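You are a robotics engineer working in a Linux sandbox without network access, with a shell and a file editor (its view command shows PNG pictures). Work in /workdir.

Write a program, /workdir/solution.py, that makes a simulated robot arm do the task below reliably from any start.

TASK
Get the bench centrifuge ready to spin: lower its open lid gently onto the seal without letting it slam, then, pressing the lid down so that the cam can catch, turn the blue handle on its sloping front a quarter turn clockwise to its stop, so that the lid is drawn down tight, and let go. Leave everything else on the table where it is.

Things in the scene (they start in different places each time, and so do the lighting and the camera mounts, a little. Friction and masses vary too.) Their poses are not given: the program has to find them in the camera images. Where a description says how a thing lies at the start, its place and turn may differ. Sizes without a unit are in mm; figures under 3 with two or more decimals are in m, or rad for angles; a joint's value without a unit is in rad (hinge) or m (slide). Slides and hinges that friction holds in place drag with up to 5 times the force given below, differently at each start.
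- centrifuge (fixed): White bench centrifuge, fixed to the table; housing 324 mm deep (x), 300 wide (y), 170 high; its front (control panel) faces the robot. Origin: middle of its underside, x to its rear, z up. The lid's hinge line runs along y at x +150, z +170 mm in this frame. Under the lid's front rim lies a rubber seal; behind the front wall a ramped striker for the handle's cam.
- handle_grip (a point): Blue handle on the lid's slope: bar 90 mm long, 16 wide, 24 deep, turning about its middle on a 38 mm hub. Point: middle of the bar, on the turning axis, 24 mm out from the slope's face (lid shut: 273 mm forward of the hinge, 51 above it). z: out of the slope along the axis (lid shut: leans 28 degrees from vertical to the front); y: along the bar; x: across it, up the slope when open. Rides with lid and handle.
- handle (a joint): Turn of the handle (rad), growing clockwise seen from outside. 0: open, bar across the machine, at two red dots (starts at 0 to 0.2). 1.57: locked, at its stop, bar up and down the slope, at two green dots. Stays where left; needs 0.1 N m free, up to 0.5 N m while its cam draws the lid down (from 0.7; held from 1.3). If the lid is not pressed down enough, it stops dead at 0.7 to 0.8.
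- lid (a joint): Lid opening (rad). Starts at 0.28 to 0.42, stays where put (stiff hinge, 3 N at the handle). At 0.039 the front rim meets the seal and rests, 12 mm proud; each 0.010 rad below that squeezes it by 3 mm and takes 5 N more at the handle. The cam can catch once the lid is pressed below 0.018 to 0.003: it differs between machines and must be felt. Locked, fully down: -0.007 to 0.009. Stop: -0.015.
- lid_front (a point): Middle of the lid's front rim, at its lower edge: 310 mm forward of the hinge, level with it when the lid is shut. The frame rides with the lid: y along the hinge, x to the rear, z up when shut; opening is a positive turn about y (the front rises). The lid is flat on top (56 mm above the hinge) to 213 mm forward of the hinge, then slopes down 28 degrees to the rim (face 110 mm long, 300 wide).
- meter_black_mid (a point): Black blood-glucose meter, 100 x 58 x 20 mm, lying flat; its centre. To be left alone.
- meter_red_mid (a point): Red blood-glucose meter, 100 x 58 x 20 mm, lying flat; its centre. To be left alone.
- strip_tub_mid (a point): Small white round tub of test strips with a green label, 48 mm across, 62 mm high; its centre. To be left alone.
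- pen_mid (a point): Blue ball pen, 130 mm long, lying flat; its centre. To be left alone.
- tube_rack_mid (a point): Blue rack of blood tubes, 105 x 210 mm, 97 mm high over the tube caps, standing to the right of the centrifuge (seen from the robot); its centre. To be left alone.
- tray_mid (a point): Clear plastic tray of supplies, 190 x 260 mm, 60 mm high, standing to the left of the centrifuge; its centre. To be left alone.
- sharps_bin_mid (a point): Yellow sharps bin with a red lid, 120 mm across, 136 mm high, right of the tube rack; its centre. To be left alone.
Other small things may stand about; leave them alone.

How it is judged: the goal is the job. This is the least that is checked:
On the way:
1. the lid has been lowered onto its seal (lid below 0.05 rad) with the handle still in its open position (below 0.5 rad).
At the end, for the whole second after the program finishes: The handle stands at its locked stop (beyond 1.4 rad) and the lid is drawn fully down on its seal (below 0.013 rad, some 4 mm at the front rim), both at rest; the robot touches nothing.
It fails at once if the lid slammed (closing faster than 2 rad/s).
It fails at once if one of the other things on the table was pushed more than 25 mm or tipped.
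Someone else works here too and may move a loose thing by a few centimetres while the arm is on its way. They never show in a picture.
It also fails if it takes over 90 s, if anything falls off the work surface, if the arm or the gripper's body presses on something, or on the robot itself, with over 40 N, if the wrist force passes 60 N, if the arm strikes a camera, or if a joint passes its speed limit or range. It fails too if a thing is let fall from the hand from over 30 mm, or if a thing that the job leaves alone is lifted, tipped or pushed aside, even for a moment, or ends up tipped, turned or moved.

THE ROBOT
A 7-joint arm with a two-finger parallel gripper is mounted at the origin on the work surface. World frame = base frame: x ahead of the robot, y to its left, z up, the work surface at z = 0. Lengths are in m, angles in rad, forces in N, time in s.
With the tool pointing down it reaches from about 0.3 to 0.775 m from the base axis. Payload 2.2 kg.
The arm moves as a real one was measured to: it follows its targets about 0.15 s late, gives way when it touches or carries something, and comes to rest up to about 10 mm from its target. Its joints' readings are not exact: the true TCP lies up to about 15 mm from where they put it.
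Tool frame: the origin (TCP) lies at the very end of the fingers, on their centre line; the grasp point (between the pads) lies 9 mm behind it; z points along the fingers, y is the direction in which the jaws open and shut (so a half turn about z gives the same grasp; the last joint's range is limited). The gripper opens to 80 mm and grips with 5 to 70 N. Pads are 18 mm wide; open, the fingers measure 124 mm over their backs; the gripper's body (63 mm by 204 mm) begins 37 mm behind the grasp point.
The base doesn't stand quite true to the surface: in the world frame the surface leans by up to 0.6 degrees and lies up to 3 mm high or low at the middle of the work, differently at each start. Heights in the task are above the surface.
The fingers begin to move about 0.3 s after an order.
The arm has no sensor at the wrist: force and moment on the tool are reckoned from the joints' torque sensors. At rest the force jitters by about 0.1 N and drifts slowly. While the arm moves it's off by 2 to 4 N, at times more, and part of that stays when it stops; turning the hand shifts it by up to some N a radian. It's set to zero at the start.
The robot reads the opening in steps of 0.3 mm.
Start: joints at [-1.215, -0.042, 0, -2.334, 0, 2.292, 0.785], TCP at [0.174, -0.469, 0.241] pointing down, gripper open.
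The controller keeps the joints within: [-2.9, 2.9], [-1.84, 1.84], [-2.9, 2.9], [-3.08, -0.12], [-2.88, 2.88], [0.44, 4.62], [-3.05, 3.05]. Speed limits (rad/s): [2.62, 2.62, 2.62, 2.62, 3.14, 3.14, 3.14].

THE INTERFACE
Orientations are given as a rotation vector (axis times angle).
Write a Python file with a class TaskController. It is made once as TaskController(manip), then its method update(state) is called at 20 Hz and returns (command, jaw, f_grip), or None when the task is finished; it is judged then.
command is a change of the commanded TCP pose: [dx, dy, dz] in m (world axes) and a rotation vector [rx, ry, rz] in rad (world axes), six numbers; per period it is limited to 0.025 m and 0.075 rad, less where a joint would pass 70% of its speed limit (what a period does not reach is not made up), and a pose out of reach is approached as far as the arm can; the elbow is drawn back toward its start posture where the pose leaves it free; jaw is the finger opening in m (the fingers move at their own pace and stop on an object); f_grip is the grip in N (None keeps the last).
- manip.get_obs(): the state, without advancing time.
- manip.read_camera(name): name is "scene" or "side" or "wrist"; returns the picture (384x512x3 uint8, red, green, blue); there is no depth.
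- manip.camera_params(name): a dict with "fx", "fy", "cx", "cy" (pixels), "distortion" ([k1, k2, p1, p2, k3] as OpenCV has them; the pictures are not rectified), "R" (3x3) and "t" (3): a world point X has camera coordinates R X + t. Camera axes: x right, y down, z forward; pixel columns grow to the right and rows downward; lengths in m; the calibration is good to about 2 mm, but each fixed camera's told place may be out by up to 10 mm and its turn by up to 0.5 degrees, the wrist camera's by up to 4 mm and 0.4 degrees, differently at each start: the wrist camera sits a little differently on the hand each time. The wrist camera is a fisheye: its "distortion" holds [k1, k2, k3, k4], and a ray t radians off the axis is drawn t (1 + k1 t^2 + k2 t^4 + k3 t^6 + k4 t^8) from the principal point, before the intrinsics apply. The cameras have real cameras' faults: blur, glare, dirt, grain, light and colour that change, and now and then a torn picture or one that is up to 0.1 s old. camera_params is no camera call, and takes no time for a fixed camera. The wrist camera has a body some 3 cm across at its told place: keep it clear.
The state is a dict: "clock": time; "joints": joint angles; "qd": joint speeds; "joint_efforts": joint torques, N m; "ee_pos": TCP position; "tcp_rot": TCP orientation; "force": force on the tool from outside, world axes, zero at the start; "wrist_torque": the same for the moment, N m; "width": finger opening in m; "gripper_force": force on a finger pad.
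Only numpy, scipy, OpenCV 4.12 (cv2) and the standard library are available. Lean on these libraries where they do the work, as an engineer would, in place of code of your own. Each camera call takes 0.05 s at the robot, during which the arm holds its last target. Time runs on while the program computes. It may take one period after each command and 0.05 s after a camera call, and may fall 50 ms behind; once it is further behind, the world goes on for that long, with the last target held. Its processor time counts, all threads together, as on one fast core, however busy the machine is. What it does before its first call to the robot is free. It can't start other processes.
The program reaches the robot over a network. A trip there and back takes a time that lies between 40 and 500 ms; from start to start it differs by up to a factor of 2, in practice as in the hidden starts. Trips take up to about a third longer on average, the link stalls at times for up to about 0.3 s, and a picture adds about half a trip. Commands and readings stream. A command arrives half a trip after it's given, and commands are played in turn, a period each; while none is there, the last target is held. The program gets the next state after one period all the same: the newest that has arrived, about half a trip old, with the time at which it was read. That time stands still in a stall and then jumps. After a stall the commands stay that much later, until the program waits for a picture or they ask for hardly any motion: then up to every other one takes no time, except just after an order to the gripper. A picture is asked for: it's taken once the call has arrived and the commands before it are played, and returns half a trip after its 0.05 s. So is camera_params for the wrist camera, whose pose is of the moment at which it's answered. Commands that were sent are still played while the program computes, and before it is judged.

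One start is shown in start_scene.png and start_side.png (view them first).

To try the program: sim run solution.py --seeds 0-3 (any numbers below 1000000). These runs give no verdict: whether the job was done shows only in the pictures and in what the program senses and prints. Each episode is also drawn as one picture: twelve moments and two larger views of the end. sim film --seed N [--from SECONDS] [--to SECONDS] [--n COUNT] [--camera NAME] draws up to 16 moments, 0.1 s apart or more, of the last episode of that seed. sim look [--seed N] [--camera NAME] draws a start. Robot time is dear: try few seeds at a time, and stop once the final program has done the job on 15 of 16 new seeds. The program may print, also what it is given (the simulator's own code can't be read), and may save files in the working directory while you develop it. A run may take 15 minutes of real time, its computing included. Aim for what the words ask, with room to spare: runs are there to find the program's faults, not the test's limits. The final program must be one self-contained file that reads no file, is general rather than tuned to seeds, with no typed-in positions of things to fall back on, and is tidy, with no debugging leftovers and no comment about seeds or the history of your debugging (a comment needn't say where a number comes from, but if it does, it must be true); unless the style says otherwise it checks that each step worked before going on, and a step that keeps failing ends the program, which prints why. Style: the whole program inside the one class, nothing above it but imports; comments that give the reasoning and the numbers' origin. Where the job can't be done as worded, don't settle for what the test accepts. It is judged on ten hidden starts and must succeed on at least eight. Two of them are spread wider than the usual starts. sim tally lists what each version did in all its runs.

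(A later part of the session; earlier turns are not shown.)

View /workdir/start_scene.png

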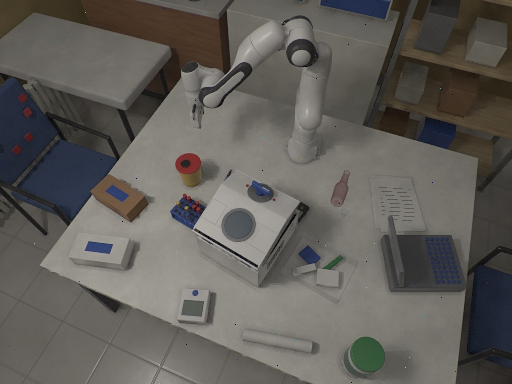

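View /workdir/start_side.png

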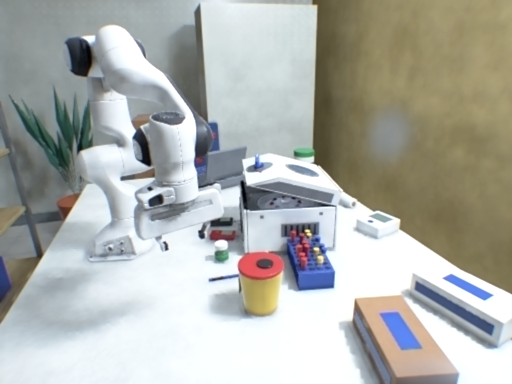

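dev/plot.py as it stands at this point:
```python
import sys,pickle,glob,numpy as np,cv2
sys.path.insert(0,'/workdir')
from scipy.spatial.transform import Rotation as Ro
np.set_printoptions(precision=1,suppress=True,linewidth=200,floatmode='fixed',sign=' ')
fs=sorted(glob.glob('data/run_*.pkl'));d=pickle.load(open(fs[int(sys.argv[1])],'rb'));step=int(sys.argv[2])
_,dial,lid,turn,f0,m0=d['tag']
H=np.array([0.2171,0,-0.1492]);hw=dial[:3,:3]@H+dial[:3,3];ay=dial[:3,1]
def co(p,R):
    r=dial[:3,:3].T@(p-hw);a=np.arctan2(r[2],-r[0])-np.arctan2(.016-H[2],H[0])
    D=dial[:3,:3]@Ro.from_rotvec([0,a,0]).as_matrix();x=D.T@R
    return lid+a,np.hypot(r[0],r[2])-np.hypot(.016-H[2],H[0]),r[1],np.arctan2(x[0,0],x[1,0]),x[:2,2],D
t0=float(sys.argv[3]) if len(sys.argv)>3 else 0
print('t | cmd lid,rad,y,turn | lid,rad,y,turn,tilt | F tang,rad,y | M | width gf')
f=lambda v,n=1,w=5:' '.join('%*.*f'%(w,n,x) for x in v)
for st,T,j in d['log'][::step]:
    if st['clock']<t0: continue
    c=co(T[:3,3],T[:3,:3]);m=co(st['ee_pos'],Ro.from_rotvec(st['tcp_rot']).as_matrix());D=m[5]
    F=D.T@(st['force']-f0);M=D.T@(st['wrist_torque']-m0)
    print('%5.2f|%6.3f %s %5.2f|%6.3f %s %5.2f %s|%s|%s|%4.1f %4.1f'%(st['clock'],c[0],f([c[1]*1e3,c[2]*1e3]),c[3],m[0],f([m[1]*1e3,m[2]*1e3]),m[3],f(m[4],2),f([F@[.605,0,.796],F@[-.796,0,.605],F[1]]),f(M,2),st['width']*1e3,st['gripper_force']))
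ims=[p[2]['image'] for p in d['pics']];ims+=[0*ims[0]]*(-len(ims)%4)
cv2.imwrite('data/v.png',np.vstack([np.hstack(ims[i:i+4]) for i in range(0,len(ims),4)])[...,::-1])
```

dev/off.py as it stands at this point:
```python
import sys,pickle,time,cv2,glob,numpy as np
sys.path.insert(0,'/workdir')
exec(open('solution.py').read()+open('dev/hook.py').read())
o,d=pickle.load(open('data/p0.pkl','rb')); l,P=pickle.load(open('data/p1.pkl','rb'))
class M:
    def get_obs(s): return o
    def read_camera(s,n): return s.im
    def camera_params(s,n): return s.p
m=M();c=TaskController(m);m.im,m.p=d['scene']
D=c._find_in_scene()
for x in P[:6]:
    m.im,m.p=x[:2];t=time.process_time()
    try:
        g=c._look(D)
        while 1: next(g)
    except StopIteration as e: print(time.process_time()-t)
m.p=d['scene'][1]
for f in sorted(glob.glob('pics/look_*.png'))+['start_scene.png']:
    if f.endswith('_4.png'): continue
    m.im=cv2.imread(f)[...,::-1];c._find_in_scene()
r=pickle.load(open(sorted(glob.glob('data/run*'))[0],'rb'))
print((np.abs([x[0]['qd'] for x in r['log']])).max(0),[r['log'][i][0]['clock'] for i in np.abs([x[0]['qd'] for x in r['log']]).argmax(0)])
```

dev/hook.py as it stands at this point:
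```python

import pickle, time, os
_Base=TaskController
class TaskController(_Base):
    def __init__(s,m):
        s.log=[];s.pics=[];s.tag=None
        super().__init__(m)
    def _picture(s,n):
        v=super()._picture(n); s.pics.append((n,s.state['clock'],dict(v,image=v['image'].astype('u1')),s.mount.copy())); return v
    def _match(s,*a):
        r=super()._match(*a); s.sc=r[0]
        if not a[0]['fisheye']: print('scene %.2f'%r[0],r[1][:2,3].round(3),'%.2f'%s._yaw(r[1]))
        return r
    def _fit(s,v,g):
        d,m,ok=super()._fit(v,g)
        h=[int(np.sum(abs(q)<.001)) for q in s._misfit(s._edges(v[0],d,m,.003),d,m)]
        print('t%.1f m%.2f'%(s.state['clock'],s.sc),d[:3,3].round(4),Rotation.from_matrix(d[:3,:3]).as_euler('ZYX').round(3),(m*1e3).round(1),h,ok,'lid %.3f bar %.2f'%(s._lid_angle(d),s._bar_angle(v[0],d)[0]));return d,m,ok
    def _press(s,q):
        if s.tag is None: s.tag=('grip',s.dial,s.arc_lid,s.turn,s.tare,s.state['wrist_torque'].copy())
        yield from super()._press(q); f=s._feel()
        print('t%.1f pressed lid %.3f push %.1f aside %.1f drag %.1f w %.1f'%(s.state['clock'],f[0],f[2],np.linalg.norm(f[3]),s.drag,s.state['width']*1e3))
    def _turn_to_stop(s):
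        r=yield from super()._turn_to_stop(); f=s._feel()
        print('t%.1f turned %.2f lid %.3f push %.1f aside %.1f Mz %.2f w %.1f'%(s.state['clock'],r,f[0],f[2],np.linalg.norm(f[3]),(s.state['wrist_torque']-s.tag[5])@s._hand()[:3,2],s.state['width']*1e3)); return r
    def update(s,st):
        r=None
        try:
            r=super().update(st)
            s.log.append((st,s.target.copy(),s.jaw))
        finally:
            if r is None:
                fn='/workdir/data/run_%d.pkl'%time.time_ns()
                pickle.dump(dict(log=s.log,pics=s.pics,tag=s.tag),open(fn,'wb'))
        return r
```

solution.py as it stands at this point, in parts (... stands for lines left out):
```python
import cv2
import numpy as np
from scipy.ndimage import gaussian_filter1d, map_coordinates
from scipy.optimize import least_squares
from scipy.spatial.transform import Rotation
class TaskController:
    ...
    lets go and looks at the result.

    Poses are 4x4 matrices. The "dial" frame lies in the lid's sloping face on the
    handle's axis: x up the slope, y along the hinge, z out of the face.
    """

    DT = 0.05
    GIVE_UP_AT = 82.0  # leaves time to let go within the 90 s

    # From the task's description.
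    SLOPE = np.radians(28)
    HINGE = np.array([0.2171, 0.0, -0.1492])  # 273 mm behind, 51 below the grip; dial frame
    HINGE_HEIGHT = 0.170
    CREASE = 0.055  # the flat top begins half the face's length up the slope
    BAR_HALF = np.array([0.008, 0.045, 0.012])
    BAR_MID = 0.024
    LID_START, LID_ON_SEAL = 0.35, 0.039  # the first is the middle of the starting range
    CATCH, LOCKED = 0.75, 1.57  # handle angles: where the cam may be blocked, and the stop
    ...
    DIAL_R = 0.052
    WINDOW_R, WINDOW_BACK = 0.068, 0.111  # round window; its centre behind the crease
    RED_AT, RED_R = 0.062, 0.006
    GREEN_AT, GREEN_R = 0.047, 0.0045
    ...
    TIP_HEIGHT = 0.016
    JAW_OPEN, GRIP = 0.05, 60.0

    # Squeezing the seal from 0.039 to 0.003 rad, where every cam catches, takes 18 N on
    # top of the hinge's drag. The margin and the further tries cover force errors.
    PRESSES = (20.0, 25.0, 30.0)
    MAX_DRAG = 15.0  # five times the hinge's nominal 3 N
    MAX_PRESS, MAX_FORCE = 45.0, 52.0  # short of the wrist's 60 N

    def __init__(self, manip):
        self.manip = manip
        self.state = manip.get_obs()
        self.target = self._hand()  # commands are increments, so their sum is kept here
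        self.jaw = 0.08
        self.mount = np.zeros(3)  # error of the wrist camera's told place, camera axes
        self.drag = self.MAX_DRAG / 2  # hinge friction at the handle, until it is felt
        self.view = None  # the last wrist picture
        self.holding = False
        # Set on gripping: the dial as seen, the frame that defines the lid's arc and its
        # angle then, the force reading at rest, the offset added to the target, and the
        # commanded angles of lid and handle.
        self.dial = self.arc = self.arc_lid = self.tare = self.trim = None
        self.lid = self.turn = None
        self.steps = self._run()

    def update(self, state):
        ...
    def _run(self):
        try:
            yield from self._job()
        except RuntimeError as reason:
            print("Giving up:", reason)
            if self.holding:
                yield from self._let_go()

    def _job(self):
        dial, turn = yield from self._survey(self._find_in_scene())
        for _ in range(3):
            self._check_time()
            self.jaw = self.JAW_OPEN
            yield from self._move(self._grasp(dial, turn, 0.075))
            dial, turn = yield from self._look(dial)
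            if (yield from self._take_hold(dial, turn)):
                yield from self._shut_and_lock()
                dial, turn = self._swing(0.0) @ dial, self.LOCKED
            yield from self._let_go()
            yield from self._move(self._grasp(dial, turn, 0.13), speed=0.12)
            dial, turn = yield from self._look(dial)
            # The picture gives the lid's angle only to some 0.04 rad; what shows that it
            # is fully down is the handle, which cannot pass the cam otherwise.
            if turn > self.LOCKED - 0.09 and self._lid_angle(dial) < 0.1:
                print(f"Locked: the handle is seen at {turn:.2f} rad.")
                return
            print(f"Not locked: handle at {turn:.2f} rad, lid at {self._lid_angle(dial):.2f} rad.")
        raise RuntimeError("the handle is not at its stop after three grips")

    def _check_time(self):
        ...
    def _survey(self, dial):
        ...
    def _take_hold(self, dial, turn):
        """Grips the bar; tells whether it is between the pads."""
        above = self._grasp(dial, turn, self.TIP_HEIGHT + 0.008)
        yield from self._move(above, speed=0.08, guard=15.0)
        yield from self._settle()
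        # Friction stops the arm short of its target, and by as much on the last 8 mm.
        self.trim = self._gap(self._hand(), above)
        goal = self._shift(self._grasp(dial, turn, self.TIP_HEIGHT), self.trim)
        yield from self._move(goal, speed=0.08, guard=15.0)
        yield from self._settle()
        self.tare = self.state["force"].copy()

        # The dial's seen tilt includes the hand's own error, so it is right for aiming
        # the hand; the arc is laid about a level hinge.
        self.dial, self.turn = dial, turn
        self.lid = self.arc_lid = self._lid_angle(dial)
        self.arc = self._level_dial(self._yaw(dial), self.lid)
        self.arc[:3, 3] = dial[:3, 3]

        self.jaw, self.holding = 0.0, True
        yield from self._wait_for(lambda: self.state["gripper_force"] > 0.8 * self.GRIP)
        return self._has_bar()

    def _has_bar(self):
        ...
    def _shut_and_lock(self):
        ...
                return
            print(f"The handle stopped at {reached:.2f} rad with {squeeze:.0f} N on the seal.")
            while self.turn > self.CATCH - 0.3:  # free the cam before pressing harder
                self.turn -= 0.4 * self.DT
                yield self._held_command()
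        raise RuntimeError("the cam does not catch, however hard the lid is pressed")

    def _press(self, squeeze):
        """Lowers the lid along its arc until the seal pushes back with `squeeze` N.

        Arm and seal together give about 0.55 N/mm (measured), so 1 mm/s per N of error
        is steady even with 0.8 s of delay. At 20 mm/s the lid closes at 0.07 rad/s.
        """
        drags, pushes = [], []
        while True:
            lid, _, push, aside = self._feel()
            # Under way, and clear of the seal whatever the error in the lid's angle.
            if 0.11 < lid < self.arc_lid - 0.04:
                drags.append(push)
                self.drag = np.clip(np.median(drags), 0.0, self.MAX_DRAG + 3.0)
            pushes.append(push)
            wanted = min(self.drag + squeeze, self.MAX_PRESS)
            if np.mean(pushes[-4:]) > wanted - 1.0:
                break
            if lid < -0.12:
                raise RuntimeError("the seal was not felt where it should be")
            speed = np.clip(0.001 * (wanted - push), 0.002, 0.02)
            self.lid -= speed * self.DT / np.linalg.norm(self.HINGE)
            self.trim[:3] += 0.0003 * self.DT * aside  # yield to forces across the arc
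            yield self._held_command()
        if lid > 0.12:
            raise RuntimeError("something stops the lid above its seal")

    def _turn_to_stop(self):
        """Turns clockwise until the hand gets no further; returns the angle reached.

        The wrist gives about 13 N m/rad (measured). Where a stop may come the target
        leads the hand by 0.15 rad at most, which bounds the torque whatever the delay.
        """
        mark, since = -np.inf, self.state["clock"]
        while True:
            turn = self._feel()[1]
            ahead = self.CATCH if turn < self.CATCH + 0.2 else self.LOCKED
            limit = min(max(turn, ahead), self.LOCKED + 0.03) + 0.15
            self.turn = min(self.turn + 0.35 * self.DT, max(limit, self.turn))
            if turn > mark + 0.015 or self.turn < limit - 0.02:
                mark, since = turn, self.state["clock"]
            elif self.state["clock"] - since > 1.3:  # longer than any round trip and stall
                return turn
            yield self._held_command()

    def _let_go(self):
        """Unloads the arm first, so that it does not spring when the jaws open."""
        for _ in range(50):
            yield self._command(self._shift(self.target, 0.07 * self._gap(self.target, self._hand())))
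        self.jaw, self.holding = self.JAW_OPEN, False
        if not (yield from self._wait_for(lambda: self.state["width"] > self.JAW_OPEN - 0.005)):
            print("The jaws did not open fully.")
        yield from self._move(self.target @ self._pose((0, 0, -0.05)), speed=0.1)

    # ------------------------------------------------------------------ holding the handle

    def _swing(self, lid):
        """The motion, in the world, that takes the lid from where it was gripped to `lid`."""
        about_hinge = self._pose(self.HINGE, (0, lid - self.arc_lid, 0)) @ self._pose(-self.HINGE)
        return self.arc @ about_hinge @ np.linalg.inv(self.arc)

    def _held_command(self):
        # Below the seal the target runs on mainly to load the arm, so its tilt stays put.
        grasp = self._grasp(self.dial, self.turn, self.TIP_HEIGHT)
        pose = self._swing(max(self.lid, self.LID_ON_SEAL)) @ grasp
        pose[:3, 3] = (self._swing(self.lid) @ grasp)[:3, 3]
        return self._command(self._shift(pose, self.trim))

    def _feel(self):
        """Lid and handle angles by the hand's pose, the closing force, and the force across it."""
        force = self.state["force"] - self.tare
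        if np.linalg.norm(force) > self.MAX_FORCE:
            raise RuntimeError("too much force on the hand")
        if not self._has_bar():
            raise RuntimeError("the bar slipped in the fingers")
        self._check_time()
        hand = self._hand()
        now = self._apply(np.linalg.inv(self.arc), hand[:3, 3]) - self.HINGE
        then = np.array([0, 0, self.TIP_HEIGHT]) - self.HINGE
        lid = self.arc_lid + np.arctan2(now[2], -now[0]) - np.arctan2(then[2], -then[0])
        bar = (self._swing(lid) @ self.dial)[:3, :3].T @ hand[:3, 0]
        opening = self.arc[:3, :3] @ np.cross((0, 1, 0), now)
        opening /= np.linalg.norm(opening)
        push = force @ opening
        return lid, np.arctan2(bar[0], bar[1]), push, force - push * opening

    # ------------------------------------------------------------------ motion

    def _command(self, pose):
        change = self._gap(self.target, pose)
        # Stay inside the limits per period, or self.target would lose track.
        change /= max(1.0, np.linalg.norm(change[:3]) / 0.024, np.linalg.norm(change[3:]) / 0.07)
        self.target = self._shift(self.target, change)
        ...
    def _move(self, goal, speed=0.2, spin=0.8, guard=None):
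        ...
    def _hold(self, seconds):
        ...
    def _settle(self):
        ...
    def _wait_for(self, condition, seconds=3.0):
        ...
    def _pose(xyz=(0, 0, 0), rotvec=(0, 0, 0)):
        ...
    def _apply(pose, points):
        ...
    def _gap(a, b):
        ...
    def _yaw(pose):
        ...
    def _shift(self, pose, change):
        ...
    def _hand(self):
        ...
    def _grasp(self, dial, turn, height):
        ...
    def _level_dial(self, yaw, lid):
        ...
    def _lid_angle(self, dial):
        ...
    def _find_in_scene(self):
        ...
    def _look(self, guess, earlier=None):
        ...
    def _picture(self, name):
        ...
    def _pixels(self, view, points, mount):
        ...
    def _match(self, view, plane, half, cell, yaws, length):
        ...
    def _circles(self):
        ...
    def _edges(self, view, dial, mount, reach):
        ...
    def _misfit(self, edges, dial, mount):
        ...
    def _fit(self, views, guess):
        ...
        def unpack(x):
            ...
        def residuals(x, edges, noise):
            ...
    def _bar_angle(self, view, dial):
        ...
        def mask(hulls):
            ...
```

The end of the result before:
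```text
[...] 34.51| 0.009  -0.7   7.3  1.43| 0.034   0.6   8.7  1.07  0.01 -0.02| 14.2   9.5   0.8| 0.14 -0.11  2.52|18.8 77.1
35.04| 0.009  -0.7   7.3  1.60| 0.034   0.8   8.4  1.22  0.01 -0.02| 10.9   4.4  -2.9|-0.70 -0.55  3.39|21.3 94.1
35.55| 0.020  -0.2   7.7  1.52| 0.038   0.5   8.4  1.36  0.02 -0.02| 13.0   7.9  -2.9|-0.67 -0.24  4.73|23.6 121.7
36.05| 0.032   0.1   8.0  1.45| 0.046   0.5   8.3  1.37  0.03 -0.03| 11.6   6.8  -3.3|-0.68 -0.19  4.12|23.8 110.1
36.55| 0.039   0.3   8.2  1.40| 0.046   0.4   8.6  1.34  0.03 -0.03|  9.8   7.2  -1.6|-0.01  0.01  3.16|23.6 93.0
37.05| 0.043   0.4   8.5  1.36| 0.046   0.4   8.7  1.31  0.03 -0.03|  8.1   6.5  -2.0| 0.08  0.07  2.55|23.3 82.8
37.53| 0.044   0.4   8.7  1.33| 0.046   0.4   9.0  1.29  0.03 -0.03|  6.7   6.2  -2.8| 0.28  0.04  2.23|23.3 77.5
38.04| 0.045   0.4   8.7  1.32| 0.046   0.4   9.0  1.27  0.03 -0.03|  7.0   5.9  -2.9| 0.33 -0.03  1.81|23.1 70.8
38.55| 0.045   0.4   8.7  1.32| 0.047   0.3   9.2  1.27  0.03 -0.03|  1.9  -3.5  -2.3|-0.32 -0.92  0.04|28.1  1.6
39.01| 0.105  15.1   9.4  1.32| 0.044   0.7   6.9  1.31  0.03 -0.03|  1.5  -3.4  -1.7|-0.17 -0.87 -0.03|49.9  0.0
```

```bash
cd /workdir; python3 - <<'E'
s=open('solution.py').read()
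def rep(a,b):
    global s
    assert s.count(a)==1,a
    s=s.replace(a,b)
def block(a,b,new):
    global s
    i=s.index(a);j=s.index(b,i);s=s[:i]+new+s[j:]
rep("GIVE_UP_AT = 82.0","GIVE_UP_AT = 76.0")
rep("""    MAX_PRESS, MAX_FORCE = 45.0, 52.0  # short of the wrist's 60 N
""","""    MAX_PRESS, MAX_FORCE = 45.0, 52.0  # short of the wrist's 60 N
    # Friction and cam together need under 1 N m; near 2 N m the bar pries the jaws open.
    STOP_TORQUE = 1.45
""")
rep("the force reading at rest, the offset added to the target, and the\n        # commanded angles of lid and handle.","the force and torque read at rest, the offset added to the target,\n        # and the commanded angles of lid and handle.")
rep("self.arc_lid = self.tare = self.trim = None\n        self.lid = self.turn = None","self.arc_lid = self.tare = self.torque_tare = None\n        self.trim = self.lid = self.turn = None")
rep('''            print("Giving up:", reason)
            if self.holding:
                yield from self._let_go()
''','''            print("Giving up:", reason)
''')
rep('''            if (yield from self._take_hold(dial, turn)):
                yield from self._shut_and_lock()
                dial, turn = self._swing(0.0) @ dial, self.LOCKED
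''','''            try:
                yield from self._take_hold(dial, turn)
                yield from self._shut_and_lock()
            except RuntimeError as reason:
                print("Letting go:", reason)
            if self.holding:
                lid, turn = self._angles()
                dial, turn = self._swing(lid) @ dial, min(turn, self.LOCKED)
''')
rep('''"""Grips the bar; tells whether it is between the pads."""''','''"""Comes down the handle's axis and grips the bar."""''')
rep('''        self.tare = self.state["force"].copy()
''','''        self.tare, self.torque_tare = self.state["force"].copy(), self.state["wrist_torque"].copy()
''')
block("        return self._has_bar()","    def _press(",'''        self._check_hold()

    def _shut_and_lock(self):
        past_catch = (self.CATCH + self.LOCKED) / 2
        for squeeze in self.PRESSES:
            # A cam that butts against the striker is freed before the lid is pressed.
            while self.CATCH - 0.3 < self.turn < past_catch + 0.1:
                self.turn -= 0.4 * self.DT
                yield self._held_command()
            yield from self._press(squeeze)
            reached = yield from self._turn_to_stop()
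            if reached > past_catch:
                return
            print(f"The handle stopped at {reached:.2f} rad with {squeeze:.0f} N on the seal.")
        raise RuntimeError("the cam does not catch, however hard the lid is pressed")

''')
rep("            lid, _, push, aside = self._feel()\n","            self._check_hold()\n            lid = self._angles()[0]\n            push, aside = self._forces()\n")
block("    def _turn_to_stop(","    # ------------------------------------------------------------------ holding",'''    def _turn_to_stop(self):
        """Turns clockwise until the handle resists; returns the angle reached.

        The wrist gives about 13 N m/rad (measured). Where a stop may come the target
        leads the hand by 0.15 rad at most, which bounds the torque whatever the delay.
        """
        mark, since, torques = -np.inf, self.state["clock"], [0.0, 0.0]
        while True:
            self._check_hold()
            turn = self._angles()[1]
            torques.append((self.torque_tare - self.state["wrist_torque"]) @ self._hand()[:3, 2])
            if min(torques[-3:]) > self.STOP_TORQUE:
                return turn
            ahead = self.CATCH if turn < self.CATCH + 0.15 else self.LOCKED
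            limit = min(max(turn, ahead), self.LOCKED + 0.03) + 0.15
            self.turn = min(self.turn + 0.35 * self.DT, max(limit, self.turn))
            # Should the torque read low, a hand that gets no further tells the same.
            if turn > mark + 0.015 or self.turn < limit - 0.02:
                mark, since = turn, self.state["clock"]
            elif self.state["clock"] - since > 1.3:  # longer than a round trip and a stall
                return turn
            yield self._held_command()

    def _let_go(self):
        """Unloads the arm, opens the jaws and backs off along the handle's axis.

        Unloaded, the arm does not spring when the jaws open. Easing 6 mm back also takes
        off the load that joint friction keeps, so no fingertip drags over the hub.
        """
        for _ in range(50):
            eased = self._hand() @ self._pose((0, 0, -0.006))
            yield self._command(self._shift(self.target, 0.07 * self._gap(self.target, eased)))
        self.jaw, self.holding = self.JAW_OPEN, False
        if not (yield from self._wait_for(lambda: self.state["width"] > self.JAW_OPEN - 0.005)):
            raise RuntimeError("the jaws do not open")
        yield from self._move(self.target @ self._pose((0, 0, -0.05)), speed=0.1)

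''')
block("    def _feel(","    # ------------------------------------------------------------------ motion",'''    def _check_hold(self):
        if np.linalg.norm(self.state["force"] - self.tare) > self.MAX_FORCE:
            raise RuntimeError("too much force on the hand")
        if abs(self.state["width"] - 2 * self.BAR_HALF[0]) > 0.005:
            raise RuntimeError("the bar is not flat between the pads")
        self._check_time()

    def _lever(self):
        """From the hinge to the fingertips, in the arc's frame."""
        return self._apply(np.linalg.inv(self.arc), self.state["ee_pos"]) - self.HINGE

    def _angles(self):
        """Lid and handle angles, going by the hand's pose."""
        now, then = self._lever(), np.array([0, 0, self.TIP_HEIGHT]) - self.HINGE
        lid = self.arc_lid + np.arctan2(now[2], -now[0]) - np.arctan2(then[2], -then[0])
        bar = (self._swing(lid) @ self.dial)[:3, :3].T @ self._hand()[:3, 0]
        return lid, np.arctan2(bar[0], bar[1])

    def _forces(self):
        """How hard the lid pushes back along its arc, and the force across the arc."""
        force = self.state["force"] - self.tare
        opening = self.arc[:3, :3] @ np.cross((0, 1, 0), self._lever())
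        opening /= np.linalg.norm(opening)
        push = force @ opening
        return push, force - push * opening

''')
rep("""            while self.CATCH - 0.3 < self.turn < past_catch + 0.1:
                self.turn -= 0.4 * self.DT
                yield self._held_command()
""","""            if self._angles()[1] <= past_catch:
                while self.turn > self.CATCH - 0.3:
                    self.turn -= 0.4 * self.DT
                    yield self._held_command()
""")
open('solution.py','w').write(s)
h=open('dev/hook.py').read().replace("f=s._feel()","f=(*s._angles(),*s._forces())")
open('dev/hook.py','w').write(h)
E
(cat solution.py dev/hook.py; echo "TaskController.PRESSES=(7.0,20.0,25.0)") > dev/weak.py; sim run dev/weak.py --seeds 27; python3 dev/plot.py -1 8 27
```

```text
seed 27: ran (48.75 s, 0.81 s of it while the program computed)
  peaks (forces smoothed over 0.04 s; joint_speed as a share of its limit): {'wrist_N': 22.41, 'joint_speed': 0.24}
  printed:
    scene 0.89 [ 0.47  -0.127] -0.15
    t5.3 m0.86 [ 0.4578 -0.1508  0.2896] [-0.173 -0.158 -0.028] [0. 0. 0.] [56, 26, 12, 11, 12, 12] True lid 0.344 bar 0.21
    t9.5 m0.88 [ 0.4598 -0.1487  0.2903] [-0.173 -0.187 -0.033] [-2.3 -1.6 -0.6] [56, 46, 9, 11, 12, 8] True lid 0.331 bar 0.20
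    t11.6 m0.68 [ 0.459  -0.1439  0.2895] [-0.168 -0.189 -0.034] [-2.3 -1.6 -0.6] [55, 50, 9, 12, 12, 9] True lid 0.329 bar 0.20
    t28.2 pressed lid 0.033 push 8.8 aside 1.7 drag 2.7 w 15.8
    t30.7 turned 0.81 lid 0.029 push 8.9 aside 1.3 Mz -1.59 w 15.8
    The handle stopped at 0.81 rad with 7 N on the seal.
    t36.0 pressed lid -0.001 push 21.9 aside 4.1 drag 2.7 w 15.8
    t41.1 turned 1.63 lid -0.004 push 22.3 aside 0.6 Mz -1.60 w 16.1
    t46.7 m0.91 [ 0.4396 -0.1356  0.2084] [-0.156 -0.48  -0.04 ] [-2.3 -1.6 -0.6] [58, 25, 12, 0, 12, 10] True lid 0.021 bar 1.57
    Locked: the handle is seen at 1.57 rad.
seed 27 drawn, picture: /workdir/pics/film_8_27.png
1 run
t | cmd lid,rad,y,turn | lid,rad,y,turn,tilt | F tang,rad,y | M | width gf
27.04| 0.011  -0.7   6.8  0.21| 0.039   0.1   9.3  0.21  0.01 -0.02|  7.6   0.6   0.4| 1.12 -0.88  0.14|15.8 60.0
27.45| 0.008  -0.5   6.9  0.21| 0.038   0.1   9.3  0.21  0.01 -0.02|  8.5   1.0   1.1| 1.22 -0.94  0.14|15.8 60.0
27.84| 0.005  -0.4   7.0  0.21| 0.037   0.1   9.3  0.21  0.01 -0.02|  8.5   0.8   0.9| 1.13 -0.97  0.14|15.8 60.0
28.26| 0.003  -0.2   7.2  0.25| 0.035   0.1   9.4  0.21  0.01 -0.02|  8.8   0.9   0.7| 1.11 -1.01  0.12|15.8 60.0
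28.65| 0.003  -0.2   7.2  0.39| 0.034   0.1   9.4  0.21  0.01 -0.02|  9.2   1.0   1.5| 1.29 -1.02  0.16|15.8 60.0
29.04| 0.003  -0.2   7.2  0.53| 0.034   0.1   9.3  0.30  0.01 -0.02|  8.3   1.2   1.0| 1.03 -0.81  0.18|15.8 60.0
29.45| 0.003  -0.2   7.2  0.67| 0.033   0.3   9.5  0.45  0.01 -0.01|  9.5  -0.7  -0.8| 0.54 -1.12  0.17|15.8 60.1
29.85| 0.003  -0.2   7.2  0.81| 0.032   0.4   9.6  0.58  0.01 -0.01|  9.4  -1.1  -0.3| 0.67 -1.15  0.20|15.8 60.1
30.26| 0.003  -0.2   7.2  0.91| 0.031   0.5   9.8  0.73  0.01 -0.01|  7.8  -3.2  -1.3| 0.51 -1.21  0.15|15.8 60.2
30.65| 0.003  -0.2   7.2  0.97| 0.032   0.5   9.4  0.82  0.01 -0.02|  9.0  -0.8  -1.5|-0.03 -1.09  1.55|15.8 61.9
31.05| 0.003  -0.2   7.2  0.81| 0.032   0.5   9.3  0.85  0.01 -0.02| 11.1   3.7  -0.3| 0.11 -0.78  1.60|16.1 62.7
31.46| 0.003  -0.2   7.2  0.65| 0.032   0.4   9.4  0.82  0.01 -0.02| 12.9   7.9  -1.1| 0.10 -0.06  1.06|15.8 60.9
31.80| 0.003  -0.2   7.2  0.49| 0.031   0.5   9.8  0.74  0.01 -0.02|  9.1   2.0   0.6| 1.14 -0.64 -0.17|15.8 60.0
32.23|-0.013   0.1   7.3  0.45| 0.032   0.4   9.6  0.58  0.01 -0.02|  9.0   2.3  -0.1| 0.98 -0.66 -0.18|15.8 59.8
32.63|-0.034   0.5   7.5  0.45| 0.030   0.4   9.6  0.48  0.01 -0.02| 10.1   2.4  -0.2| 0.82 -0.81 -0.17|15.8 59.7
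32.92|-0.051   1.0   7.7  0.45| 0.024   0.4   9.7  0.47  0.01 -0.02| 12.6   3.5  -0.1| 0.91 -0.95 -0.13|15.8 59.7
33.46|-0.063   1.7   7.9  0.45| 0.016   0.4  10.0  0.47  0.01 -0.02| 16.0   4.9   0.6| 1.02 -1.07 -0.13|15.8 59.7
33.83|-0.072   2.4   8.1  0.45| 0.011   0.4  10.2  0.47  0.01 -0.02| 17.9   5.7   0.6| 1.02 -1.16 -0.13|15.8 59.8
34.24|-0.077   3.2   8.3  0.45| 0.008   0.4  10.3  0.47  0.01 -0.02| 19.7   6.2   0.2| 1.00 -1.26 -0.12|15.8 59.8
34.65|-0.081   4.0   8.4  0.45| 0.006   0.4  10.4  0.47  0.01 -0.02| 20.7   5.7   0.5| 1.04 -1.42 -0.12|15.8 59.8
35.04|-0.083   4.8   8.6  0.45| 0.005   0.5  10.4  0.47  0.01 -0.02| 21.1   4.9   0.4| 1.05 -1.53 -0.12|15.8 59.9
35.43|-0.086   5.4   8.7  0.45| 0.004   0.5  10.4  0.47  0.01 -0.02| 21.5   4.3   0.4| 1.01 -1.68 -0.08|15.8 60.0
35.85|-0.089   6.0   8.9  0.45| 0.003   0.5  10.5  0.47  0.01 -0.02| 21.6   3.7   0.4| 1.03 -1.81 -0.08|15.8 60.0
36.12|-0.090   6.1   8.9  0.53| 0.002   0.5  10.5  0.47  0.01 -0.02| 22.2   3.0   0.6| 1.06 -1.92 -0.10|15.8 60.0
36.63|-0.090   6.1   8.9  0.67| 0.001   0.5  10.5  0.47  0.01 -0.02| 22.7   2.9   0.8| 1.17 -2.02 -0.10|15.8 60.0
37.05|-0.090   6.1   8.9  0.81| 0.001   0.6  10.5  0.56  0.01 -0.02| 22.8   1.8   1.6| 1.31 -2.22  0.20|15.8 60.2
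37.45|-0.090   6.1   8.9  0.91| 0.001   0.7  10.7  0.70  0.02 -0.02| 22.0  -0.6  -0.2| 0.92 -2.44  0.18|15.8 60.3
37.83|-0.090   6.1   8.9  0.95| 0.001   0.7  10.9  0.83  0.02 -0.02| 22.3  -1.1  -1.6| 0.66 -2.51  0.17|15.8 60.4
38.21|-0.090   6.1   8.9  1.03| 0.001   0.7  10.9  0.88  0.02 -0.02| 23.4  -2.1  -1.9| 0.64 -2.81  0.15|15.8 60.5
38.65|-0.090   6.1   8.9  1.13| 0.000   0.7  11.0  0.97  0.02 -0.01| 24.4  -2.3  -2.1| 0.52 -2.97  0.17|15.8 60.5
39.01|-0.090   6.1   8.9  1.27| 0.000   0.8  11.1  1.02  0.02 -0.01| 23.5  -1.9  -1.7| 0.65 -2.82  0.18|15.8 60.5
39.46|-0.090   6.1   8.9  1.41| 0.000   0.8  11.2  1.16  0.02 -0.01| 22.9  -1.1  -1.7| 0.61 -2.67  0.21|15.8 60.5
39.86|-0.090   6.1   8.9  1.55|-0.000   0.7  11.4  1.29  0.02 -0.01| 22.0  -2.4  -1.5| 0.63 -2.80  0.21|15.8 60.4
40.26|-0.090   6.1   8.9  1.69|-0.001   0.7  11.6  1.43  0.02 -0.02| 23.0  -1.7  -0.4| 0.85 -2.81  0.22|15.8 60.4
40.62|-0.090   6.1   8.9  1.73|-0.001   0.7  11.8  1.56  0.02 -0.02| 23.4  -1.7  -0.6| 0.78 -2.91  0.21|15.8 60.3
41.06|-0.083   5.9   9.1  1.76|-0.001   0.7  11.7  1.64  0.02 -0.02| 22.3  -1.0  -1.2| 0.38 -2.67  1.65|16.1 62.7
41.45|-0.039   5.0  10.3  1.71|-0.001   0.7  11.6  1.66  0.02 -0.02| 23.0   2.2  -1.0| 0.33 -2.28  1.72|16.3 63.7
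41.86|-0.015   4.6  10.9  1.69|-0.000   0.6  11.7  1.66  0.02 -0.02| 19.5   6.3  -2.9|-0.05 -1.16  1.71|16.3 63.7
42.25|-0.001   4.5  11.3  1.67| 0.000   0.5  11.7  1.65  0.02 -0.02| 13.0   3.0  -3.4|-0.13 -0.98  1.28|16.1 61.9
42.65| 0.007   4.4  11.6  1.66| 0.001   0.5  11.7  1.63  0.02 -0.02|  8.8   1.4  -2.7| 0.12 -0.78  1.01|16.1 61.0
43.05| 0.012   4.3  11.7  1.64| 0.001   0.5  11.8  1.62  0.02 -0.02|  6.8   0.8  -2.4| 0.28 -0.66  0.80|16.1 60.6
43.40| 0.015   4.3  11.8  1.63| 0.002   0.5  11.8  1.62  0.02 -0.02|  5.3   0.0  -2.1| 0.38 -0.62  0.64|16.1 60.4
43.84| 0.015   4.3  11.8  1.63| 0.002   0.5  11.8  1.61  0.02 -0.02|  4.1  -0.3  -1.7| 0.51 -0.53  0.45|15.8 60.2
44.24| 0.015   4.3  11.8  1.63| 0.002   0.5  11.8  1.61  0.02 -0.02|  4.0  -0.3  -1.7| 0.62 -0.56  0.37|15.8 60.2
44.66| 0.022   5.8  11.8  1.63| 0.002   0.5  10.7  1.62  0.02 -0.02|  1.5  -2.8  -1.2|-0.13 -0.78  0.01|48.4  0.0
45.04| 0.110  29.1  12.5  1.63| 0.002   0.4  10.3  1.62  0.02 -0.02|  1.1  -2.5  -1.3|-0.16 -0.70  0.00|49.9  0.0
45.45| 0.153  42.8  11.8  1.63| 0.036   2.9  11.9  1.62  0.06 -0.02| -1.3  -3.5  -1.8|-0.27 -0.52 -0.03|49.9  0.0
45.86| 0.236  75.2   5.0  1.59| 0.135  28.5  12.8  1.62  0.17 -0.01|  1.5  -3.3  -2.4|-0.37 -0.74 -0.06|49.9  0.0
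46.23| 0.254  83.4   3.3  1.58| 0.172  42.2  10.8  1.62  0.19 -0.01| -0.4  -3.8  -1.4|-0.18 -0.57 -0.02|49.9  0.0
46.64| 0.254  83.4   3.3  1.58| 0.259  75.3   5.5  1.60  0.27  0.00|  1.3  -2.6  -1.7|-0.24 -0.66 -0.03|49.9  0.0
```

```bash
cd /workdir; python3 - <<'E'
s=open('solution.py').read()
s=s.replace('''print(f"Locked: the handle is seen at {turn:.2f} rad.")''','''print(f"Locked: the handle is seen at {turn:.2f} rad, the lid at {lid:.2f} rad.")''')
s=s.replace('''            # The picture gives the lid's angle only''','''            lid = self._lid_angle(dial)
            # The picture gives the lid's angle only''')
s=s.replace("and self._lid_angle(dial) < 0.1:","and lid < 0.1:").replace("lid at {self._lid_angle(dial):.2f} rad","lid at {lid:.2f} rad")
s=s.replace("# 273 mm behind, 51 below the grip; dial frame","# dial frame; 273 mm behind the grip, 51 below")
open('solution.py','w').write(s)
E
sed -n 1,235p solution.py; sim run solution.py --seeds 100-105
```

```text
import cv2
import numpy as np
from scipy.ndimage import gaussian_filter1d, map_coordinates
from scipy.optimize import least_squares
from scipy.spatial.transform import Rotation


class TaskController:
    """Shuts and locks the centrifuge, holding it by its handle throughout.

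    The scene camera finds the lid roughly and the wrist camera exactly. The hand grips
    the bar, follows the lid's arc down, presses by force, turns until it feels the stop,
    lets go and looks at the result.

    Poses are 4x4 matrices. The "dial" frame lies in the lid's sloping face on the
    handle's axis: x up the slope, y along the hinge, z out of the face.
    """

    DT = 0.05
    GIVE_UP_AT = 76.0  # leaves time to let go within the 90 s

    # From the task's description.
    SLOPE = np.radians(28)
    HINGE = np.array([0.2171, 0.0, -0.1492])  # dial frame; 273 mm behind the grip, 51 below
    HINGE_HEIGHT = 0.170
    CREASE = 0.055  # the flat top begins half the face's length up the slope
    BAR_HALF = np.array([0.008, 0.045, 0.012])
    BAR_MID = 0.024
    LID_START, LID_ON_SEAL = 0.35, 0.039  # the first is the middle of the starting range
    CATCH, LOCKED = 0.75, 1.57  # handle angles: where the cam may be blocked, and the stop

    # The lid's markings, measured in wrist pictures and checked against its 300 mm width.
    DIAL_R = 0.052
    WINDOW_R, WINDOW_BACK = 0.068, 0.111  # round window; its centre behind the crease
    RED_AT, RED_R = 0.062, 0.006
    GREEN_AT, GREEN_R = 0.047, 0.0045

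    # Fingertips' height over the face. The bar spans 12 to 36 mm, so the pads lie wholly
    # on it and clear the hub by 4 mm.
    TIP_HEIGHT = 0.016
    JAW_OPEN, GRIP = 0.05, 60.0

    # Squeezing the seal from 0.039 to 0.003 rad, where every cam catches, takes 18 N on
    # top of the hinge's drag. The margin and the further tries cover force errors.
    PRESSES = (20.0, 25.0, 30.0)
    MAX_DRAG = 15.0  # five times the hinge's nominal 3 N
    MAX_PRESS, MAX_FORCE = 45.0, 52.0  # short of the wrist's 60 N
    # Friction and cam together need under 1 N m; near 2 N m the bar pries the jaws open.
    STOP_TORQUE = 1.45

    def __init__(self, manip):
        self.manip = manip
        self.state = manip.get_obs()
        self.target = self._hand()  # commands are increments, so their sum is kept here
        self.jaw = 0.08
        self.mount = np.zeros(3)  # error of the wrist camera's told place, camera axes
        self.drag = self.MAX_DRAG / 2  # hinge friction at the handle, until it is felt
        self.view = None  # the last wrist picture
        self.holding = False
        # Set on gripping: the dial as seen, the frame that defines the lid's arc and its
        # angle then, the force and torque read at rest, the offset added to the target,
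        # and the commanded angles of lid and handle.
        self.dial = self.arc = self.arc_lid = self.tare = self.torque_tare = None
        self.trim = self.lid = self.turn = None
        self.steps = self._run()

    def update(self, state):
        self.state = state
        return next(self.steps, None)

    # ------------------------------------------------------------------ the job

    def _run(self):
        try:
            yield from self._job()
        except RuntimeError as reason:
            print("Giving up:", reason)

    def _job(self):
        dial, turn = yield from self._survey(self._find_in_scene())
        for _ in range(3):
            self._check_time()
            self.jaw = self.JAW_OPEN
            yield from self._move(self._grasp(dial, turn, 0.075))
            dial, turn = yield from self._look(dial)
            try:
                yield from self._take_hold(dial, turn)
                yield from self._shut_and_lock()
            except RuntimeError as reason:
                print("Letting go:", reason)
            if self.holding:
                lid, turn = self._angles()
                dial, turn = self._swing(lid) @ dial, min(turn, self.LOCKED)
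            yield from self._let_go()
            yield from self._move(self._grasp(dial, turn, 0.13), speed=0.12)
            dial, turn = yield from self._look(dial)
            lid = self._lid_angle(dial)
            # The picture gives the lid's angle only to some 0.04 rad; what shows that it
            # is fully down is the handle, which cannot pass the cam otherwise.
            if turn > self.LOCKED - 0.09 and lid < 0.1:
                print(f"Locked: the handle is seen at {turn:.2f} rad, the lid at {lid:.2f} rad.")
                return
            print(f"Not locked: handle at {turn:.2f} rad, lid at {lid:.2f} rad.")
        raise RuntimeError("the handle is not at its stop after three grips")

    def _check_time(self):
        if self.state["clock"] > self.GIVE_UP_AT:
            raise RuntimeError("out of time")

    def _survey(self, dial):
        """Measures the lid from above, twice, a quarter turn of the hand apart.

        The turn shows where the camera really sits relative to the tool's axis.
        """
        hover = self._grasp(dial, self.LOCKED, 0.17)
        lifted = self.target.copy()
        lifted[2, 3] = hover[2, 3]  # rise first, to cross above everything on the table
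        yield from self._move(lifted)
        yield from self._move(hover, speed=0.25)
        dial, _ = yield from self._look(dial)
        first = self.view
        yield from self._move(hover @ self._pose(rotvec=(0, 0, -self.LOCKED)))
        return (yield from self._look(dial, earlier=first))

    def _take_hold(self, dial, turn):
        """Comes down the handle's axis and grips the bar."""
        above = self._grasp(dial, turn, self.TIP_HEIGHT + 0.008)
        yield from self._move(above, speed=0.08, guard=15.0)
        yield from self._settle()
        # Friction stops the arm short of its target, and by as much on the last 8 mm.
        self.trim = self._gap(self._hand(), above)
        goal = self._shift(self._grasp(dial, turn, self.TIP_HEIGHT), self.trim)
        yield from self._move(goal, speed=0.08, guard=15.0)
        yield from self._settle()
        self.tare, self.torque_tare = self.state["force"].copy(), self.state["wrist_torque"].copy()

        # The dial's seen tilt includes the hand's own error, so it is right for aiming
        # the hand; the arc is laid about a level hinge.
        self.dial, self.turn = dial, turn
        self.lid = self.arc_lid = self._lid_angle(dial)
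        self.arc = self._level_dial(self._yaw(dial), self.lid)
        self.arc[:3, 3] = dial[:3, 3]

        self.jaw, self.holding = 0.0, True
        yield from self._wait_for(lambda: self.state["gripper_force"] > 0.8 * self.GRIP)
        self._check_hold()

    def _shut_and_lock(self):
        past_catch = (self.CATCH + self.LOCKED) / 2
        for squeeze in self.PRESSES:
            # A cam that butts against the striker is freed before the lid is pressed.
            if self._angles()[1] <= past_catch:
                while self.turn > self.CATCH - 0.3:
                    self.turn -= 0.4 * self.DT
                    yield self._held_command()
            yield from self._press(squeeze)
            reached = yield from self._turn_to_stop()
            if reached > past_catch:
                return
            print(f"The handle stopped at {reached:.2f} rad with {squeeze:.0f} N on the seal.")
        raise RuntimeError("the cam does not catch, however hard the lid is pressed")

    def _press(self, squeeze):
        """Lowers the lid along its arc until the seal pushes back with `squeeze` N.

        Arm and seal together give about 0.55 N/mm (measured), so 1 mm/s per N of error
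        is steady even with 0.8 s of delay. At 20 mm/s the lid closes at 0.07 rad/s.
        """
        drags, pushes = [], []
        while True:
            self._check_hold()
            lid = self._angles()[0]
            push, aside = self._forces()
            # Under way, and clear of the seal whatever the error in the lid's angle.
            if 0.11 < lid < self.arc_lid - 0.04:
                drags.append(push)
                self.drag = np.clip(np.median(drags), 0.0, self.MAX_DRAG + 3.0)
            pushes.append(push)
            wanted = min(self.drag + squeeze, self.MAX_PRESS)
            if np.mean(pushes[-4:]) > wanted - 1.0:
                break
            if lid < -0.12:
                raise RuntimeError("the seal was not felt where it should be")
            speed = np.clip(0.001 * (wanted - push), 0.002, 0.02)
            self.lid -= speed * self.DT / np.linalg.norm(self.HINGE)
            self.trim[:3] += 0.0003 * self.DT * aside  # yield to forces across the arc
            yield self._held_command()
        if lid > 0.12:
            raise RuntimeError("something stops the lid above its seal")

    def _turn_to_stop(self):
        """Turns clockwise until the handle resists; returns the angle reached.

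        The wrist gives about 13 N m/rad (measured). Where a stop may come the target
        leads the hand by 0.15 rad at most, which bounds the torque whatever the delay.
        """
        mark, since, torques = -np.inf, self.state["clock"], [0.0, 0.0]
        while True:
            self._check_hold()
            turn = self._angles()[1]
            torques.append((self.torque_tare - self.state["wrist_torque"]) @ self._hand()[:3, 2])
            if min(torques[-3:]) > self.STOP_TORQUE:
                return turn
            ahead = self.CATCH if turn < self.CATCH + 0.15 else self.LOCKED
            limit = min(max(turn, ahead), self.LOCKED + 0.03) + 0.15
            self.turn = min(self.turn + 0.35 * self.DT, max(limit, self.turn))
            # Should the torque read low, a hand that gets no further tells the same.
            if turn > mark + 0.015 or self.turn < limit - 0.02:
                mark, since = turn, self.state["clock"]
            elif self.state["clock"] - since > 1.3:  # longer than a round trip and a stall
                return turn
            yield self._held_command()

    def _let_go(self):
        """Unloads the arm, opens the jaws and backs off along the handle's axis.

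        Unloaded, the arm does not spring when the jaws open. Easing 6 mm back also takes
        off the load that joint friction keeps, so no fingertip drags over the hub.
        """
        for _ in range(50):
            eased = self._hand() @ self._pose((0, 0, -0.006))
            yield self._command(self._shift(self.target, 0.07 * self._gap(self.target, eased)))
        self.jaw, self.holding = self.JAW_OPEN, False
        if not (yield from self._wait_for(lambda: self.state["width"] > self.JAW_OPEN - 0.005)):
            raise RuntimeError("the jaws do not open")
        yield from self._move(self.target @ self._pose((0, 0, -0.05)), speed=0.1)

    # ------------------------------------------------------------------ holding the handle

    def _swing(self, lid):
        """The motion, in the world, that takes the lid from where it was gripped to `lid`."""
        about_hinge = self._pose(self.HINGE, (0, lid - self.arc_lid, 0)) @ self._pose(-self.HINGE)
        return self.arc @ about_hinge @ np.linalg.inv(self.arc)

    def _held_command(self):
seed 100: ran (40.15 s, 0.73 s of it while the program computed)
  peaks (forces smoothed over 0.04 s; joint_speed as a share of its limit): {'wrist_N': 32.15, 'joint_speed': 0.24}
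  printed:
    Locked: the handle is seen at 1.59 rad, the lid at 0.02 rad.
seed 101: ran (38.56 s, 0.73 s of it while the program computed)
  peaks (forces smoothed over 0.04 s; joint_speed as a share of its limit): {'wrist_N': 23.52, 'joint_speed': 0.25}
  printed:
    Locked: the handle is seen at 1.59 rad, the lid at 0.01 rad.
seed 102: ran (38.24 s, 0.71 s of it while the program computed)
  peaks (forces smoothed over 0.04 s; joint_speed as a share of its limit): {'wrist_N': 24.14, 'joint_speed': 0.25}
  printed:
    Locked: the handle is seen at 1.58 rad, the lid at 0.01 rad.
seed 103: ran (39.46 s, 0.71 s of it while the program computed)
  peaks (forces smoothed over 0.04 s; joint_speed as a share of its limit): {'wrist_N': 24.96, 'joint_speed': 0.24}
  printed:
    Locked: the handle is seen at 1.58 rad, the lid at 0.01 rad.
seed 104: ran (18.36 s, 0.81 s of it while the program computed)
  peaks (forces smoothed over 0.04 s; joint_speed as a share of its limit): {'wrist_N': 1.27, 'joint_speed': 0.24}
  printed:
    Giving up: the wrist camera does not show the handle and its dial
seed 105: ran (41.4 s, 0.7 s of it while the program computed)
  peaks (forces smoothed over 0.04 s; joint_speed as a share of its limit): {'wrist_N': 31.91, 'joint_speed': 0.24}
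  printed:
    Locked: the handle is seen at 1.58 rad, the lid at 0.03 rad.
seed 100 drawn, picture: /workdir/pics/film_14_100.png
seed 101 drawn, picture: /workdir/pics/film_14_101.png
seed 102 drawn, picture: /workdir/pics/film_14_102.png
seed 103 drawn, picture: /workdir/pics/film_14_103.png
seed 104 drawn, picture: /workdir/pics/film_14_104.png
seed 105 drawn, picture: /workdir/pics/film_14_105.png
6 run
```

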